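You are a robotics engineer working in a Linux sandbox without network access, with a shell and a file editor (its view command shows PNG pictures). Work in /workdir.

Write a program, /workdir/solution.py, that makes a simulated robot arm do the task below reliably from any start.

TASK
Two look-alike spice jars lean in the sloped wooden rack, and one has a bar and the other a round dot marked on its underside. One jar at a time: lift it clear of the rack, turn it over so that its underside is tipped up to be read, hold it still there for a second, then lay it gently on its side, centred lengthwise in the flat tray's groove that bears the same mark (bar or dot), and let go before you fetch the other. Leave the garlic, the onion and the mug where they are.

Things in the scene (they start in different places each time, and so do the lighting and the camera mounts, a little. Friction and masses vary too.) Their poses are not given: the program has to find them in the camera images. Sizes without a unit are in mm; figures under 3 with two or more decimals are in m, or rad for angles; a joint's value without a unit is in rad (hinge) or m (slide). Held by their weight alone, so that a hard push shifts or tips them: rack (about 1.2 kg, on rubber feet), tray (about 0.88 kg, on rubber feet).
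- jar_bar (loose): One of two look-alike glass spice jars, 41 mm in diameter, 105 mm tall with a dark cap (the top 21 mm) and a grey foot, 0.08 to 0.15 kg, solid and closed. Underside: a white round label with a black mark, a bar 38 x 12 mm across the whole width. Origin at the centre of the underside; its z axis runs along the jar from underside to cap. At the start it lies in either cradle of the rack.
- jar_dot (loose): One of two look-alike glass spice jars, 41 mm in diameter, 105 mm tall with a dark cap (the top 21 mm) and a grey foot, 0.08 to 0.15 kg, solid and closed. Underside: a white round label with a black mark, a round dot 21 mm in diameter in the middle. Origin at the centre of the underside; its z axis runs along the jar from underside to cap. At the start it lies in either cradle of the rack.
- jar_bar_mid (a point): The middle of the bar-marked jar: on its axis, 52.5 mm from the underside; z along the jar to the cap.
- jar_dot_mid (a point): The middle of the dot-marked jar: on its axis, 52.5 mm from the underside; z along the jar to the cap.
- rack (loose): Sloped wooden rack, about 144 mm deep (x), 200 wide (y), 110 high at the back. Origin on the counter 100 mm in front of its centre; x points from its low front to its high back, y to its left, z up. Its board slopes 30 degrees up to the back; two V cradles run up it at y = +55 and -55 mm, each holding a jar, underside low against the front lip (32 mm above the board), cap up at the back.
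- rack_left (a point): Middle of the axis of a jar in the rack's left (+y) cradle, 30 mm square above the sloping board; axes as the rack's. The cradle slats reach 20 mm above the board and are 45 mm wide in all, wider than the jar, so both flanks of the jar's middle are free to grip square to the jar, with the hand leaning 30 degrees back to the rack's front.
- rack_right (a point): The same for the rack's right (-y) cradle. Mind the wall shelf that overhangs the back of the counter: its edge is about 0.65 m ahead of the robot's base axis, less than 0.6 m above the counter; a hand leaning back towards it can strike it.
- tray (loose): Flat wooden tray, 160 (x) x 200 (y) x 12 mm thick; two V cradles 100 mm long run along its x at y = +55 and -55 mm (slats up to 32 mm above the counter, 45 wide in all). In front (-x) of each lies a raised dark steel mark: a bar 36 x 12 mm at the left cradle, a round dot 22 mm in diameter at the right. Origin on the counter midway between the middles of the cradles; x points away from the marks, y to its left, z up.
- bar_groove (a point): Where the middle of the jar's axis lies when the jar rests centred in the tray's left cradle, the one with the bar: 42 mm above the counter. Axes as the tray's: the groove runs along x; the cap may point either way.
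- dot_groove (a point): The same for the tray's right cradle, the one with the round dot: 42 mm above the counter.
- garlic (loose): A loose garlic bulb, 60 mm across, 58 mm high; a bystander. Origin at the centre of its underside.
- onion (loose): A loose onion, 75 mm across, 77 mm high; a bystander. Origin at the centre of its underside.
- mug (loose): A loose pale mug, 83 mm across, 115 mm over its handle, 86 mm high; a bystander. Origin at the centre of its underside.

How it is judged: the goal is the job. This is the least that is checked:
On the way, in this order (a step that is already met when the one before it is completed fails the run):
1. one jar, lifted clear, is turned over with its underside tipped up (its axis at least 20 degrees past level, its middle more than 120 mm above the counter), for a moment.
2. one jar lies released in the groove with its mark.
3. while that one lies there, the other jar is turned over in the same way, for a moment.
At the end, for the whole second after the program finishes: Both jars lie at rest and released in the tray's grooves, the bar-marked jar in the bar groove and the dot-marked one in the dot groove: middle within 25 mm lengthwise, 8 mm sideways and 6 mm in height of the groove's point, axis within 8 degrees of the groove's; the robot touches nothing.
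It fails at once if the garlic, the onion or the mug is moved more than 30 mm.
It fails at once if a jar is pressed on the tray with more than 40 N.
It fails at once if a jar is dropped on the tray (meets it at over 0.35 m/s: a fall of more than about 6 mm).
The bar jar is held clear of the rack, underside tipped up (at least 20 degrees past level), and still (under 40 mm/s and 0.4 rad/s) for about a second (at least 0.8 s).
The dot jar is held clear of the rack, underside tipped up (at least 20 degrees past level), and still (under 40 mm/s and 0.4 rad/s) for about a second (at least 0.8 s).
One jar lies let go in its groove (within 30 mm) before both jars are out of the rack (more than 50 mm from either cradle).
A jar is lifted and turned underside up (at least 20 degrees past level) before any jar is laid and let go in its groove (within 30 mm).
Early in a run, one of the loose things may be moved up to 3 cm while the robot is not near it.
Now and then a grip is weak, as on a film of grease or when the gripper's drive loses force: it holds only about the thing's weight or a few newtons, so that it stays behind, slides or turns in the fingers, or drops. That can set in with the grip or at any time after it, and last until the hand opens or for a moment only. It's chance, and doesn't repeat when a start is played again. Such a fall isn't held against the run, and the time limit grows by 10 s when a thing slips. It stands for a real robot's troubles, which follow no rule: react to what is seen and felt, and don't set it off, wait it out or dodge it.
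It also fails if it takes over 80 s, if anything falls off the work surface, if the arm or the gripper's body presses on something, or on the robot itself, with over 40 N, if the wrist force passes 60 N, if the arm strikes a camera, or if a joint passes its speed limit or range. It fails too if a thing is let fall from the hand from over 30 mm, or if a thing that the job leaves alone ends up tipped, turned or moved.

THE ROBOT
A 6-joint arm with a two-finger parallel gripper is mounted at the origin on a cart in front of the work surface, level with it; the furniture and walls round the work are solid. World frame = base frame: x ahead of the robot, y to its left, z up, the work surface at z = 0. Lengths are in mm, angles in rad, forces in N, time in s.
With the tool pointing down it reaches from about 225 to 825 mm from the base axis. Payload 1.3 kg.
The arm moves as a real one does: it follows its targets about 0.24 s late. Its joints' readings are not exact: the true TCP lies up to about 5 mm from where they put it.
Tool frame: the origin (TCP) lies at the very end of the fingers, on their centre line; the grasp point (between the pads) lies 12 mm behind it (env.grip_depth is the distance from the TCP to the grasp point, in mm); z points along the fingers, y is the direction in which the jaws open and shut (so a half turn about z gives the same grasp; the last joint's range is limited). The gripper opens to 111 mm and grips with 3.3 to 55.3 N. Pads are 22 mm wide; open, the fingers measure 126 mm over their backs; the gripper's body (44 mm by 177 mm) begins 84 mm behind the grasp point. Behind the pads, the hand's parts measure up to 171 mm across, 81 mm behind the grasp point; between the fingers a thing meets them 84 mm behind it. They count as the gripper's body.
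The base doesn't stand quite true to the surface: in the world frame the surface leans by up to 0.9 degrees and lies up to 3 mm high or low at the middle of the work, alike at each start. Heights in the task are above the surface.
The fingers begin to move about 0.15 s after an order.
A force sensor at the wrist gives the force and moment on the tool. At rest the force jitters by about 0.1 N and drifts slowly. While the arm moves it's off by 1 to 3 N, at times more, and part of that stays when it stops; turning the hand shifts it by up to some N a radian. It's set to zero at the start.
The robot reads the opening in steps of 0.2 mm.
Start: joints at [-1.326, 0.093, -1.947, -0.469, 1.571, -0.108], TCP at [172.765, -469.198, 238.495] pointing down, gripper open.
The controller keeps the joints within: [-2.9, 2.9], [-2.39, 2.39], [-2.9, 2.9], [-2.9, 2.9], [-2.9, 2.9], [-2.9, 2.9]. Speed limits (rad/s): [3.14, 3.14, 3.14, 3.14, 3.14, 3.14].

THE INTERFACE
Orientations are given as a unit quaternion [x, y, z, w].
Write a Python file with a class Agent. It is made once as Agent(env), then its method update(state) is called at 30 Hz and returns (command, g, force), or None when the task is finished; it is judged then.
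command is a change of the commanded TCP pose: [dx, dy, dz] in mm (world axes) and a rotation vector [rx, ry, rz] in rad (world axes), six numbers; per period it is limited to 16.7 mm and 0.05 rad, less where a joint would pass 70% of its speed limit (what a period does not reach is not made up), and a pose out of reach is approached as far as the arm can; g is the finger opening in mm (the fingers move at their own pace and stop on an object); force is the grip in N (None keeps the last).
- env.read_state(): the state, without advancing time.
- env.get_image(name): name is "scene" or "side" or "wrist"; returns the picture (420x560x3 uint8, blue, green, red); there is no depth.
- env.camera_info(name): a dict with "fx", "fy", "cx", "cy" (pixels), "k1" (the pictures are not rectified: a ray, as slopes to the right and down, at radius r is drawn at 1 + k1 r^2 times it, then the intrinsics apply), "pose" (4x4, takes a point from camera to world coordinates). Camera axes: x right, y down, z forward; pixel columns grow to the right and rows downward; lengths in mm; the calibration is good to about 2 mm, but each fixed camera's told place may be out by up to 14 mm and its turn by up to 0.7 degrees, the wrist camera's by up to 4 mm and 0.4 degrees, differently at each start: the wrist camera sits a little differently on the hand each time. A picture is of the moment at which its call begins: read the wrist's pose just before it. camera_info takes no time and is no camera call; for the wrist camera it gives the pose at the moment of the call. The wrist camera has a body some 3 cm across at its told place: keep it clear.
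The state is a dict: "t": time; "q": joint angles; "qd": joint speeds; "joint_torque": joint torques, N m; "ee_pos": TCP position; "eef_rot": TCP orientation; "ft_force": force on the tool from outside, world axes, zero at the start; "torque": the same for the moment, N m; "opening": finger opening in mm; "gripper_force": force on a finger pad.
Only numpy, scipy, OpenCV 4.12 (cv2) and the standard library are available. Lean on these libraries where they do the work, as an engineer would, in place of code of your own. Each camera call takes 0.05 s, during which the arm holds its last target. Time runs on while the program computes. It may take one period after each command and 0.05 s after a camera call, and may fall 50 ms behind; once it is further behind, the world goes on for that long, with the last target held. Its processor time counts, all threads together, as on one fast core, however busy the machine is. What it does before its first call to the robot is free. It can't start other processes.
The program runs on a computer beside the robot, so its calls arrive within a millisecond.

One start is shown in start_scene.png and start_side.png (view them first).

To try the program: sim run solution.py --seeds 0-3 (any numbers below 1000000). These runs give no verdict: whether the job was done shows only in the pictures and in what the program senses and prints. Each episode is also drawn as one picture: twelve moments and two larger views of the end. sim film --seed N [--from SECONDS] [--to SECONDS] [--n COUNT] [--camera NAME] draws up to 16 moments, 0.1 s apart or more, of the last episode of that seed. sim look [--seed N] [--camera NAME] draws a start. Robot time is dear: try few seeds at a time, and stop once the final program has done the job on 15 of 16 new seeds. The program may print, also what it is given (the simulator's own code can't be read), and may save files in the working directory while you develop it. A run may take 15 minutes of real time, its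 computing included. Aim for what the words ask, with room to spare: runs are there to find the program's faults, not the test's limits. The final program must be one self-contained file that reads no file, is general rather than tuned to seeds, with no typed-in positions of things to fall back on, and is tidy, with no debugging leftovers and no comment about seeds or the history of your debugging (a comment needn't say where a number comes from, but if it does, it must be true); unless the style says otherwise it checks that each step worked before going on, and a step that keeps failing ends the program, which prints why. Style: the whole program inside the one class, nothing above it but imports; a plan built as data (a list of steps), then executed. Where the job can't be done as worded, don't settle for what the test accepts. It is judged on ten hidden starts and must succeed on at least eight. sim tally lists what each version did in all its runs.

View /workdir/start_scene.png

View /workdir/start_side.png

```bash
cd /workdir; ls -la; sim --help; sim run --help; sim look --help; sim film --help; nproc; python3 -V
```

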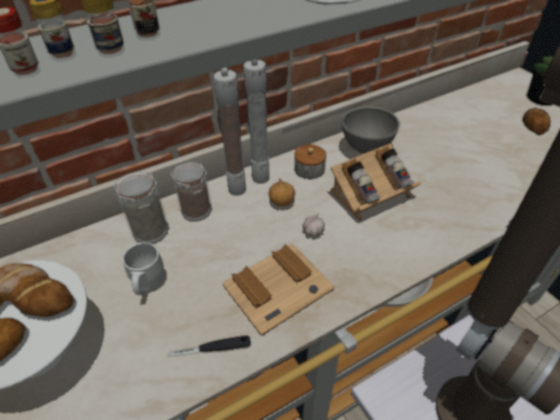

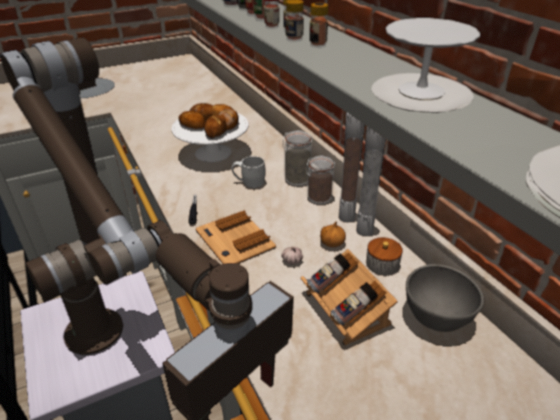

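```text
total 676
drwxr-xr-x  3 agent agent   4096 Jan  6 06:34 .
drwxr-xr-x 23 root  root    4096 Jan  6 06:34 ..
drwxr-xr-x  2 agent agent   4096 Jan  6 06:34 pics
-rw-r--r--  1 agent agent 328866 Jan  1  1970 start_scene.png
-rw-r--r--  1 agent agent 345610 Jan  1  1970 start_side.png
usage: sim [-h] {run,look,film,tally} ...

positional arguments:
  {run,look,film,tally}

options:
  -h, --help            show this help message and exit
usage: sim run [-h] [--seeds SEEDS] [--film] program

positional arguments:
  program

options:
  -h, --help     show this help message and exit
  --seeds SEEDS
  --film
usage: sim look [-h] [--seed SEED] [--camera CAMERA]

options:
  -h, --help       show this help message and exit
  --seed SEED
  --camera CAMERA
usage: sim film [-h] [--seed SEED] [--from START] [--to STOP] [--n N]
                [--camera CAMERA]

options:
  -h, --help       show this help message and exit
  --seed SEED
  --from START
  --to STOP
  --n N
  --camera CAMERA
4
Python 3.13.15
```

```bash
cd /workdir; for s in 0 1 2 3 4 5; do sim look --seed $s; done; sim look --seed 0 --camera wrist; ls pics; sim tally
```

```text
picture: /workdir/pics/look_1.png
picture: /workdir/pics/look_2.png
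picture: /workdir/pics/look_3.png
picture: /workdir/pics/look_4.png
picture: /workdir/pics/look_5.png
picture: /workdir/pics/look_6.png
picture: /workdir/pics/look_7.png
look_1.png
look_2.png
look_3.png
look_4.png
look_5.png
look_6.png
look_7.png
no runs yet
```

```bash
cd /workdir; python3 -c "
import cv2,numpy as np
I=[cv2.imread(f'pics/look_{i}.png') for i in range(1,8)]
print([i.shape for i in I])
cv2.imwrite('m.png',np.vstack([np.hstack(I[0:3]),np.hstack(I[3:6])]))"
```

View /workdir/m.png

View /workdir/pics/look_7.png

```text
[(420, 560, 3), (420, 560, 3), (420, 560, 3), (420, 560, 3), (420, 560, 3), (420, 560, 3), (420, 560, 3)]
```

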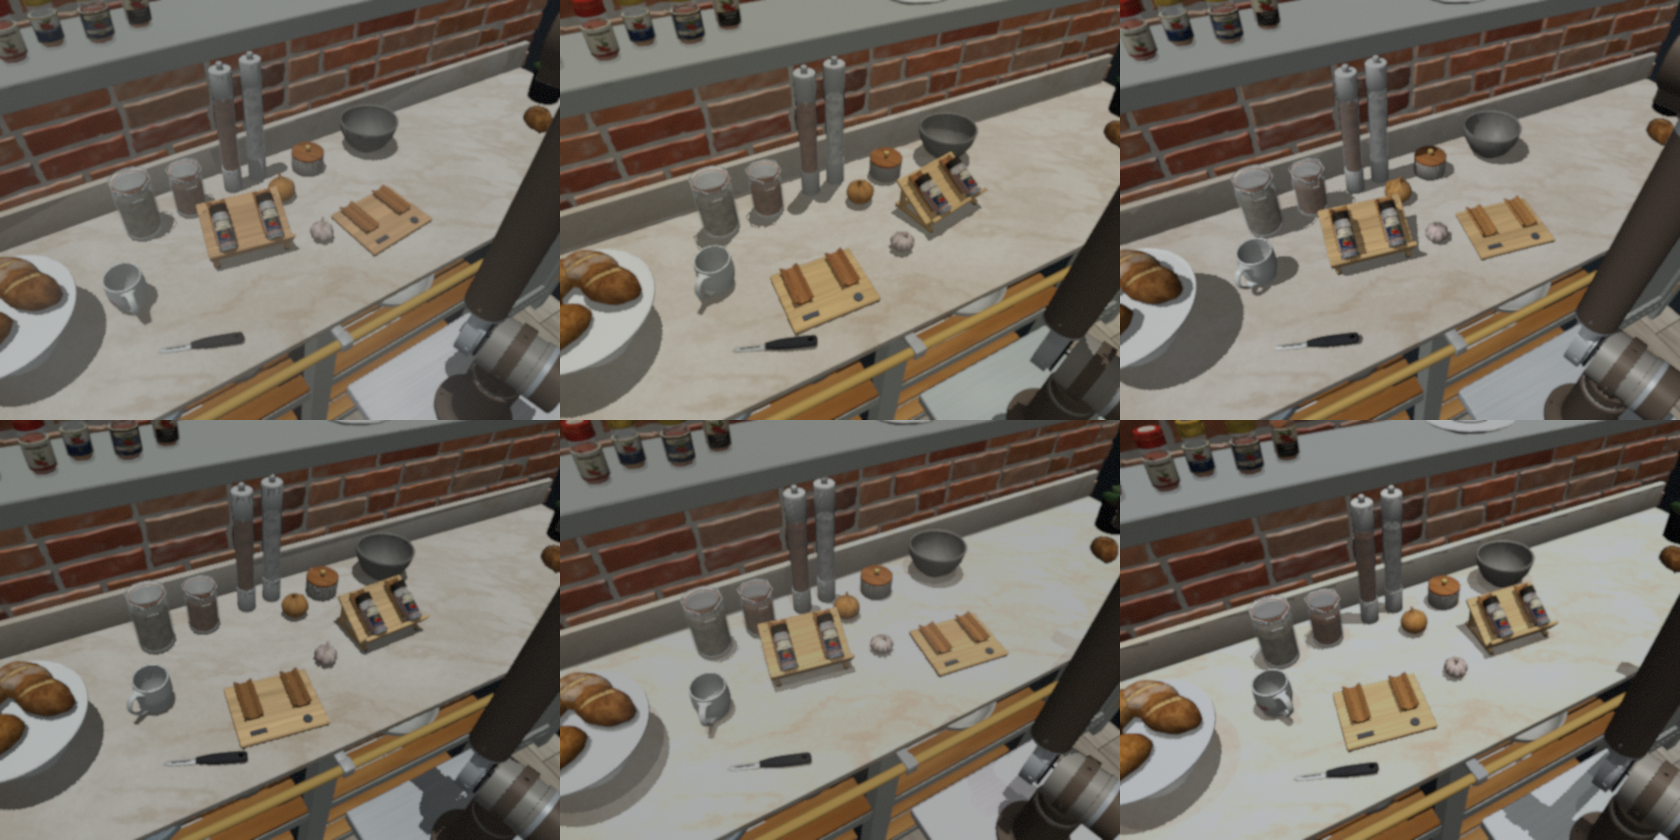

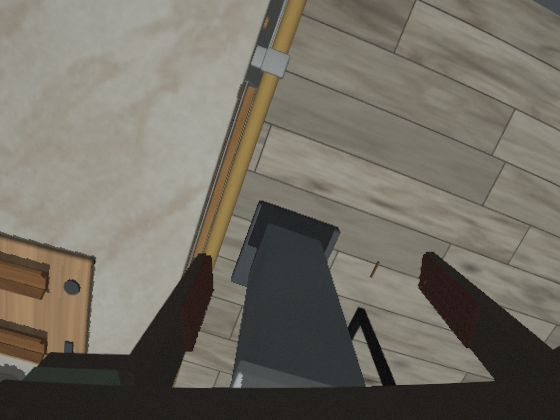

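```bash
cd /workdir; mkdir -p d; cat > probe.py <<'E'
import numpy as np, cv2, pickle
from scipy.spatial.transform import Rotation as R
np.set_printoptions(precision=3,suppress=True,linewidth=150)
class Agent:
    def __init__(s,env):
        s.env=env; s.n=0; s.log=[]
        print(env.read_state(), [a for a in dir(env) if a[0]!='_'], env.grip_depth)
        for c in ('scene','side','wrist'): print(c,env.camera_info(c))
        st=env.read_state(); print(R.from_quat(st['eef_rot']).as_matrix())
        T=np.eye(4);T[:3,:3]=R.from_quat(st['eef_rot']).as_matrix();T[:3,3]=st['ee_pos']
        print(np.linalg.inv(T)@np.array(env.camera_info('wrist')['pose']))
        s.seq=[([0,0,3,0,0,0],20),([0,0,0,.015,0,0],20),([0,0,0,0,.015,0],20),([0,0,0,0,0,.02],20),([0,4,0,-.015,0,0],20),([3,0,0,0,-.025,0],20),([0]*6,20)]
        s.c=[c for c,n in s.seq for _ in range(n)]
    def update(s,st):
        s.log.append(st)
        if s.n>=len(s.c):
            pickle.dump(s.log,open('d/probe.pkl','wb')); return None
        s.n+=1
        return s.c[s.n-1],111,None
E
sim run probe.py --seeds 0
```

```text
seed 0: ran (5.97 s)
  peaks (forces smoothed over 0.04 s; joint_speed as a share of its limit): {'wrist_N': 1.89, 'joint_speed': 0.22}
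  printed:
    {'t': 0.0, 'q': array([-1.323,  0.104, -1.954, -0.459,  1.574, -0.108]), 'qd': array([ 0.006, -0.04 ,  0.047, -0.065, -0.019,  0.   ]), 'joint_torque': array([ -0.018, -10.483,   8.091,  -1.866,  -0.008,   0.017]), 'ee_pos': array([ 173.486, -464.319,  228.46 ]), 'eef_rot': array([ 0.821, -0.571, -0.009, -0.01 ]), 'ft_force': array([0., 0., 0.]), 'torque': array([-0.   , -0.001,  0.   ]), 'gripper_force': 0.0, 'opening': 111.10000000000001} ['Unreachable', 'camera_info', 'get_image', 'grip_depth', 'read_state'] 11.5
    scene {'fx': 436.848333451587, 'fy': 436.848333451587, 'cx': 278.44455348516914, 'cy': 212.65299427098694, 'k1': -0.02540216400581001, 'pose': array([[  -0.499,   -0.601,    0.624, -105.474],
           [  -0.866,    0.37 ,   -0.336,  417.039],
           [  -0.029,   -0.709,   -0.705,  791.832],
           [   0.   ,    0.   ,    0.   ,    1.   ]])}
    side {'fx': 472.3444966108816, 'fy': 472.3444966108816, 'cx': 282.6072766927276, 'cy': 213.23938911961434, 'k1': 0.008326336483064349, 'pose': array([[   0.873,   -0.301,    0.384,   41.703],
           [  -0.487,   -0.496,    0.719, -857.992],
           [  -0.026,   -0.815,   -0.579,  830.654],
           [   0.   ,    0.   ,    0.   ,    1.   ]])}
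    wrist {'fx': 337.5619773057342, 'fy': 337.5619773057342, 'cx': 278.40077328319313, 'cy': 209.92441965197102, 'k1': -0.07137542623641714, 'pose': array([[  -0.937,   -0.334,   -0.101,  220.064],
           [  -0.348,    0.892,    0.289, -536.766],
           [  -0.006,    0.306,   -0.952,  391.257],
           [   0.   ,    0.   ,    0.   ,    1.   ]])}
    [[ 0.348 -0.938 -0.004]
     [-0.937 -0.348  0.027]
     [-0.027 -0.006 -1.   ]]
    [[   0.001   -0.96    -0.28    79.697]
     [   1.       0.001   -0.     -19.44 ]
     [   0.      -0.28     0.96  -164.898]
     [   0.       0.       0.       1.   ]]
seed 0 drawn, picture: /workdir/pics/film_1_0.png
1 run
```

```bash
cd /workdir; cat > fit.py <<'E'
import numpy as np,pickle
from scipy.spatial.transform import Rotation as R
from scipy.optimize import least_squares
np.set_printoptions(precision=3,suppress=True,linewidth=150)
L=pickle.load(open('d/probe.pkl','rb'))
Q=np.array([l['q'] for l in L]);P=np.array([l['ee_pos'] for l in L]);Rm=R.from_quat([l['eef_rot'] for l in L])
for i in range(0,len(L),10): print(round(L[i]['t'],2),Q[i],P[i],L[i]['ft_force'])
q0=Q[0]
def fk(x,Q):
    w=x[:18].reshape(6,3);w=w/np.linalg.norm(w,axis=1)[:,None];p=x[18:].reshape(6,3)
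    pos=np.tile(P[0],(len(Q),1));r=Rm[0]
    for j in range(5,-1,-1):
        rj=R.from_rotvec((Q[:,j]-q0[j])[:,None]*w[j]); pos=rj.apply(pos-p[j])+p[j]; r=rj*r
    return pos,r
def res(x):
    pos,r=fk(x,Q);w=x[:18].reshape(6,3)
    return np.r_[(pos-P).ravel(),300*(r*Rm.inv()).as_rotvec().ravel(),np.linalg.norm(w,axis=1)-1,(w*x[18:].reshape(6,3)).sum(1)]
x=least_squares(res,np.r_[np.random.randn(18),np.zeros(18)]);print(x.cost)
Rz=R.from_rotvec([0,0,-q0[0]])
print(Rz.apply(x.x[:18].reshape(6,3)));print(Rz.apply(x.x[18:].reshape(6,3)));print(Rz.apply(P[0]),(Rz*Rm[0]).as_matrix(),q0)
E
python3 fit.py
```

View /workdir/pics/film_1_0.png

```text
0.0 [-1.323  0.104 -1.954 -0.459  1.574 -0.108] [ 173.486 -464.319  228.46 ] [0. 0. 0.]
0.33 [-1.323  0.088 -1.931 -0.431  1.572 -0.108] [ 173.699 -466.023  242.332] [-0.314  0.43  -0.555]
0.67 [-1.325  0.053 -1.864 -0.344  1.571 -0.108] [ 173.262 -468.767  277.269] [-0.21   0.531 -0.519]
1.0 [-1.33   0.053 -1.769 -0.206  1.583 -0.113] [ 173.218 -468.559  301.465] [ 0.136  0.444 -0.615]
1.33 [-1.344  0.119 -1.637 -0.002  1.604 -0.131] [ 170.906 -468.672  302.887] [-0.469  0.435 -0.381]
1.67 [-1.345  0.18  -1.532  0.145  1.578 -0.108] [ 164.94  -471.037  302.822] [-0.194 -0.005 -0.039]
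2.0 [-1.283  0.218 -1.48   0.213  1.482 -0.018] [ 173.7   -468.088  301.036] [-0.045  0.014 -0.066]
2.33 [-1.24   0.236 -1.459  0.242  1.383 -0.017] [ 173.593 -468.752  301.269] [-0.035  1.359 -0.527]
2.67 [-1.212  0.227 -1.496  0.188  1.32  -0.167] [ 174.621 -471.444  298.139] [-0.623  0.316 -0.241]
3.0 [-1.184  0.15  -1.616  0.07   1.269 -0.251] [ 172.792 -457.402  298.434] [-1.197 -1.147 -0.141]
3.33 [-1.129  0.008 -1.817 -0.097  1.221 -0.194] [ 173.061 -419.57   299.691] [-0.617 -0.169 -1.047]
3.67 [-1.098 -0.093 -1.951 -0.248  1.266 -0.165] [ 186.039 -393.512  299.808] [-1.203  0.252 -1.17 ]
4.0 [-1.137 -0.125 -2.01  -0.393  1.473 -0.203] [ 215.819 -390.174  299.468] [-1.552  0.74  -1.183]
4.33 [-1.172 -0.136 -2.053 -0.489  1.612 -0.222] [ 232.727 -390.299  299.658] [-0.792  0.238 -1.204]
4.67 [-1.18  -0.14  -2.063 -0.501  1.627 -0.224] [ 232.322 -389.637  298.711] [-0.779 -0.14  -1.261]
278182.4731698301
[[-0.     0.     0.   ]
 [-0.054  0.118 -0.058]
 [-0.631  0.098 -0.055]
 [ 0.005 -0.     0.002]
 [ 1.494 -0.08   0.517]
 [-0.638 -0.133 -0.587]]
[[  20.091    9.721   31.185]
 [  25.881    4.72    -0.243]
 [  24.899   81.094   44.519]
 [ -57.09  -104.061  -73.04 ]
 [ -20.244   52.219   60.906]
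 [  14.207   -2.494  -17.193]]
[492.681  54.366 228.46 ] [[ 0.994  0.107 -0.027]
 [ 0.107 -0.994  0.003]
 [-0.027 -0.006 -1.   ]] [-1.323  0.104 -1.954 -0.459  1.574 -0.108]
```

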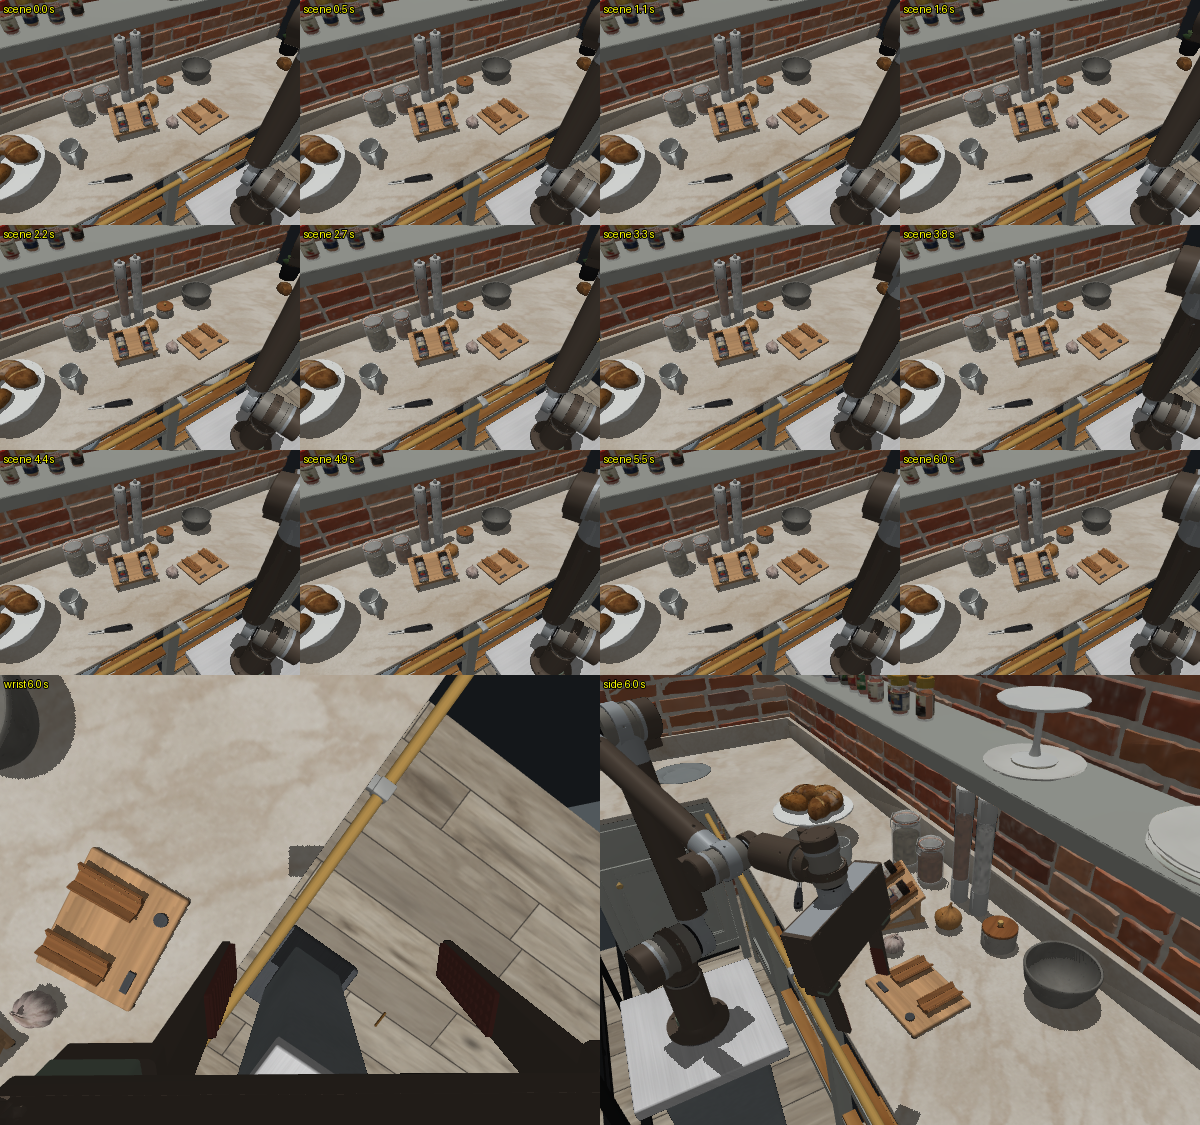

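```bash
cd /workdir; python3 - <<'E'
s=open('fit.py').read()
s=s.replace("x=least_squares(res,np.r_[np.random.randn(18),np.zeros(18)]);print(x.cost)","""
Rz=R.from_rotvec([0,0,q0[0]])
best=None
import itertools
for a,b in itertools.product((1,-1),(1,-1)):
    w=Rz.apply([[0,0,1],[0,1,0],[0,-1,0],[0,1,0],[a,0,0],[0,0,b]]).ravel()
    x=least_squares(res,np.r_[w,np.zeros(18)],x_scale='jac',max_nfev=100);print(x.cost)
    if best is None or x.cost<best.cost: best=x
x=best
""").replace("for i in range(0,len(L),10)","for i in []")
open('fit.py','w').write(s)
E
python3 fit.py
```

```text
7.420629251800038e-24
3.049447906669793e-24
2.9674184835374695e-24
2.97221499180147e-24
[[ 0.    -0.     1.   ]
 [-0.     1.    -0.   ]
 [ 0.    -1.     0.   ]
 [-0.     1.    -0.   ]
 [ 1.     0.    -0.027]
 [-0.027  0.003 -1.   ]]
[[ -0.      0.     -0.   ]
 [ -0.      0.    206.05 ]
 [ 42.597   0.    614.424]
 [340.705   0.    456.574]
 [ 12.805  53.7   465.592]
 [486.034  55.085 -13.203]]
[492.681  54.366 228.46 ] [[ 0.994  0.107 -0.027]
 [ 0.107 -0.994  0.003]
 [-0.027 -0.006 -1.   ]] [-1.323  0.104 -1.954 -0.459  1.574 -0.108]
```

```bash
cd /workdir; cat > probe2.py <<'E'
import numpy as np, cv2, pickle, time
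from scipy.spatial.transform import Rotation as R
class Agent:
    def __init__(s,env):
        s.env=env; s.shots=[]; s.g=s.run()
    def update(s,st):
        s.st=st
        return next(s.g,None)
    def wait(s,t):
        for _ in range(int(t*30)): yield [0]*6,111,None
    def move(s,p,r,T):
        p0=s.st['ee_pos'];r0=R.from_quat(s.st['eef_rot'])
        d=np.r_[p-p0,(r*r0.inv()).as_rotvec()];n=int(T*30)
        u=np.linspace(0,1,n+1);u=u*u*(3-2*u)
        for k in np.diff(u): yield d*k,111,None
        yield from s.wait(.7)
        print(np.round(s.st['ee_pos']-p,1),np.round(s.st['q'],2),s.st['ft_force'].round(1))
    def shot(s,c):
        i=s.env.camera_info(c);st=s.env.read_state();s.shots.append((c,s.env.get_image(c),i,st))
    def run(s):
        yield from s.wait(.4)
        s.shot('scene');s.shot('side')
        D=R.from_euler('x',np.pi)
        yield from s.move(np.array([400,-170,260]),D,2.)
        s.shot('wrist')
        yield from s.move(np.array([400,130,260]),D,1.5)
        s.shot('wrist')
        pickle.dump(s.shots,open('d/s%d.pkl'%(time.time()*10%1e7),'wb'))
E
sim run probe2.py --seeds 0-3; ls d
cat > mont.py <<'E'
import pickle,glob,cv2,numpy as np
S=[pickle.load(open(f,'rb')) for f in sorted(glob.glob('d/s*.pkl'))]
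cv2.imwrite('m.png',np.vstack([np.hstack([x[1] for x in s[1:]]) for s in S]))
E
python3 mont.py
```

View /workdir/m.png

```text
seed 0: ran (6.8 s)
  peaks (forces smoothed over 0.04 s; joint_speed as a share of its limit): {'wrist_N': 1.97, 'joint_speed': 0.23}
  printed:
    [-0.8 -5.9 11.2] [-0.54 -0.11 -2.06 -0.41  1.58 -0.54] [-2.5 -1.1 -0.9]
    [ 0.  0. -0.] [ 0.19 -0.13 -2.09 -0.39  1.57  0.19] [-2.7 -1.  -0.6]
seed 1: ran (6.8 s)
  peaks (forces smoothed over 0.04 s; joint_speed as a share of its limit): {'wrist_N': 1.97, 'joint_speed': 0.23}
  printed:
    [-0.8 -5.9 11.2] [-0.54 -0.11 -2.06 -0.41  1.58 -0.54] [ 0.6  2.3 -0.5]
    [ 0.  0. -0.] [ 0.19 -0.13 -2.09 -0.39  1.57  0.19] [ 0.6  2.  -0.5]
seed 2: ran (6.8 s)
  peaks (forces smoothed over 0.04 s; joint_speed as a share of its limit): {'wrist_N': 1.97, 'joint_speed': 0.23}
  printed:
    [-0.8 -5.9 11.2] [-0.54 -0.11 -2.06 -0.41  1.58 -0.54] [-0.1  0.6 -0.6]
    [ 0.  0. -0.] [ 0.19 -0.13 -2.09 -0.39  1.57  0.19] [ 0.   0.5 -0.6]
seed 3: ran (6.8 s)
  peaks (forces smoothed over 0.04 s; joint_speed as a share of its limit): {'wrist_N': 1.97, 'joint_speed': 0.23}
  printed:
    [-0.8 -5.9 11.2] [-0.54 -0.11 -2.06 -0.41  1.58 -0.54] [-0.3  0.1 -0.9]
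    [ 0.  0. -0.] [ 0.19 -0.13 -2.09 -0.39  1.57  0.19] [-0.4  0.2 -0.9]
seed 0 drawn, picture: /workdir/pics/film_5_0.png
seed 1 drawn, picture: /workdir/pics/film_5_1.png
seed 2 drawn, picture: /workdir/pics/film_5_2.png
seed 3 drawn, picture: /workdir/pics/film_5_3.png
4 run
probe.pkl
s2174698.pkl
s2174702.pkl
s2174705.pkl
s2174709.pkl
```

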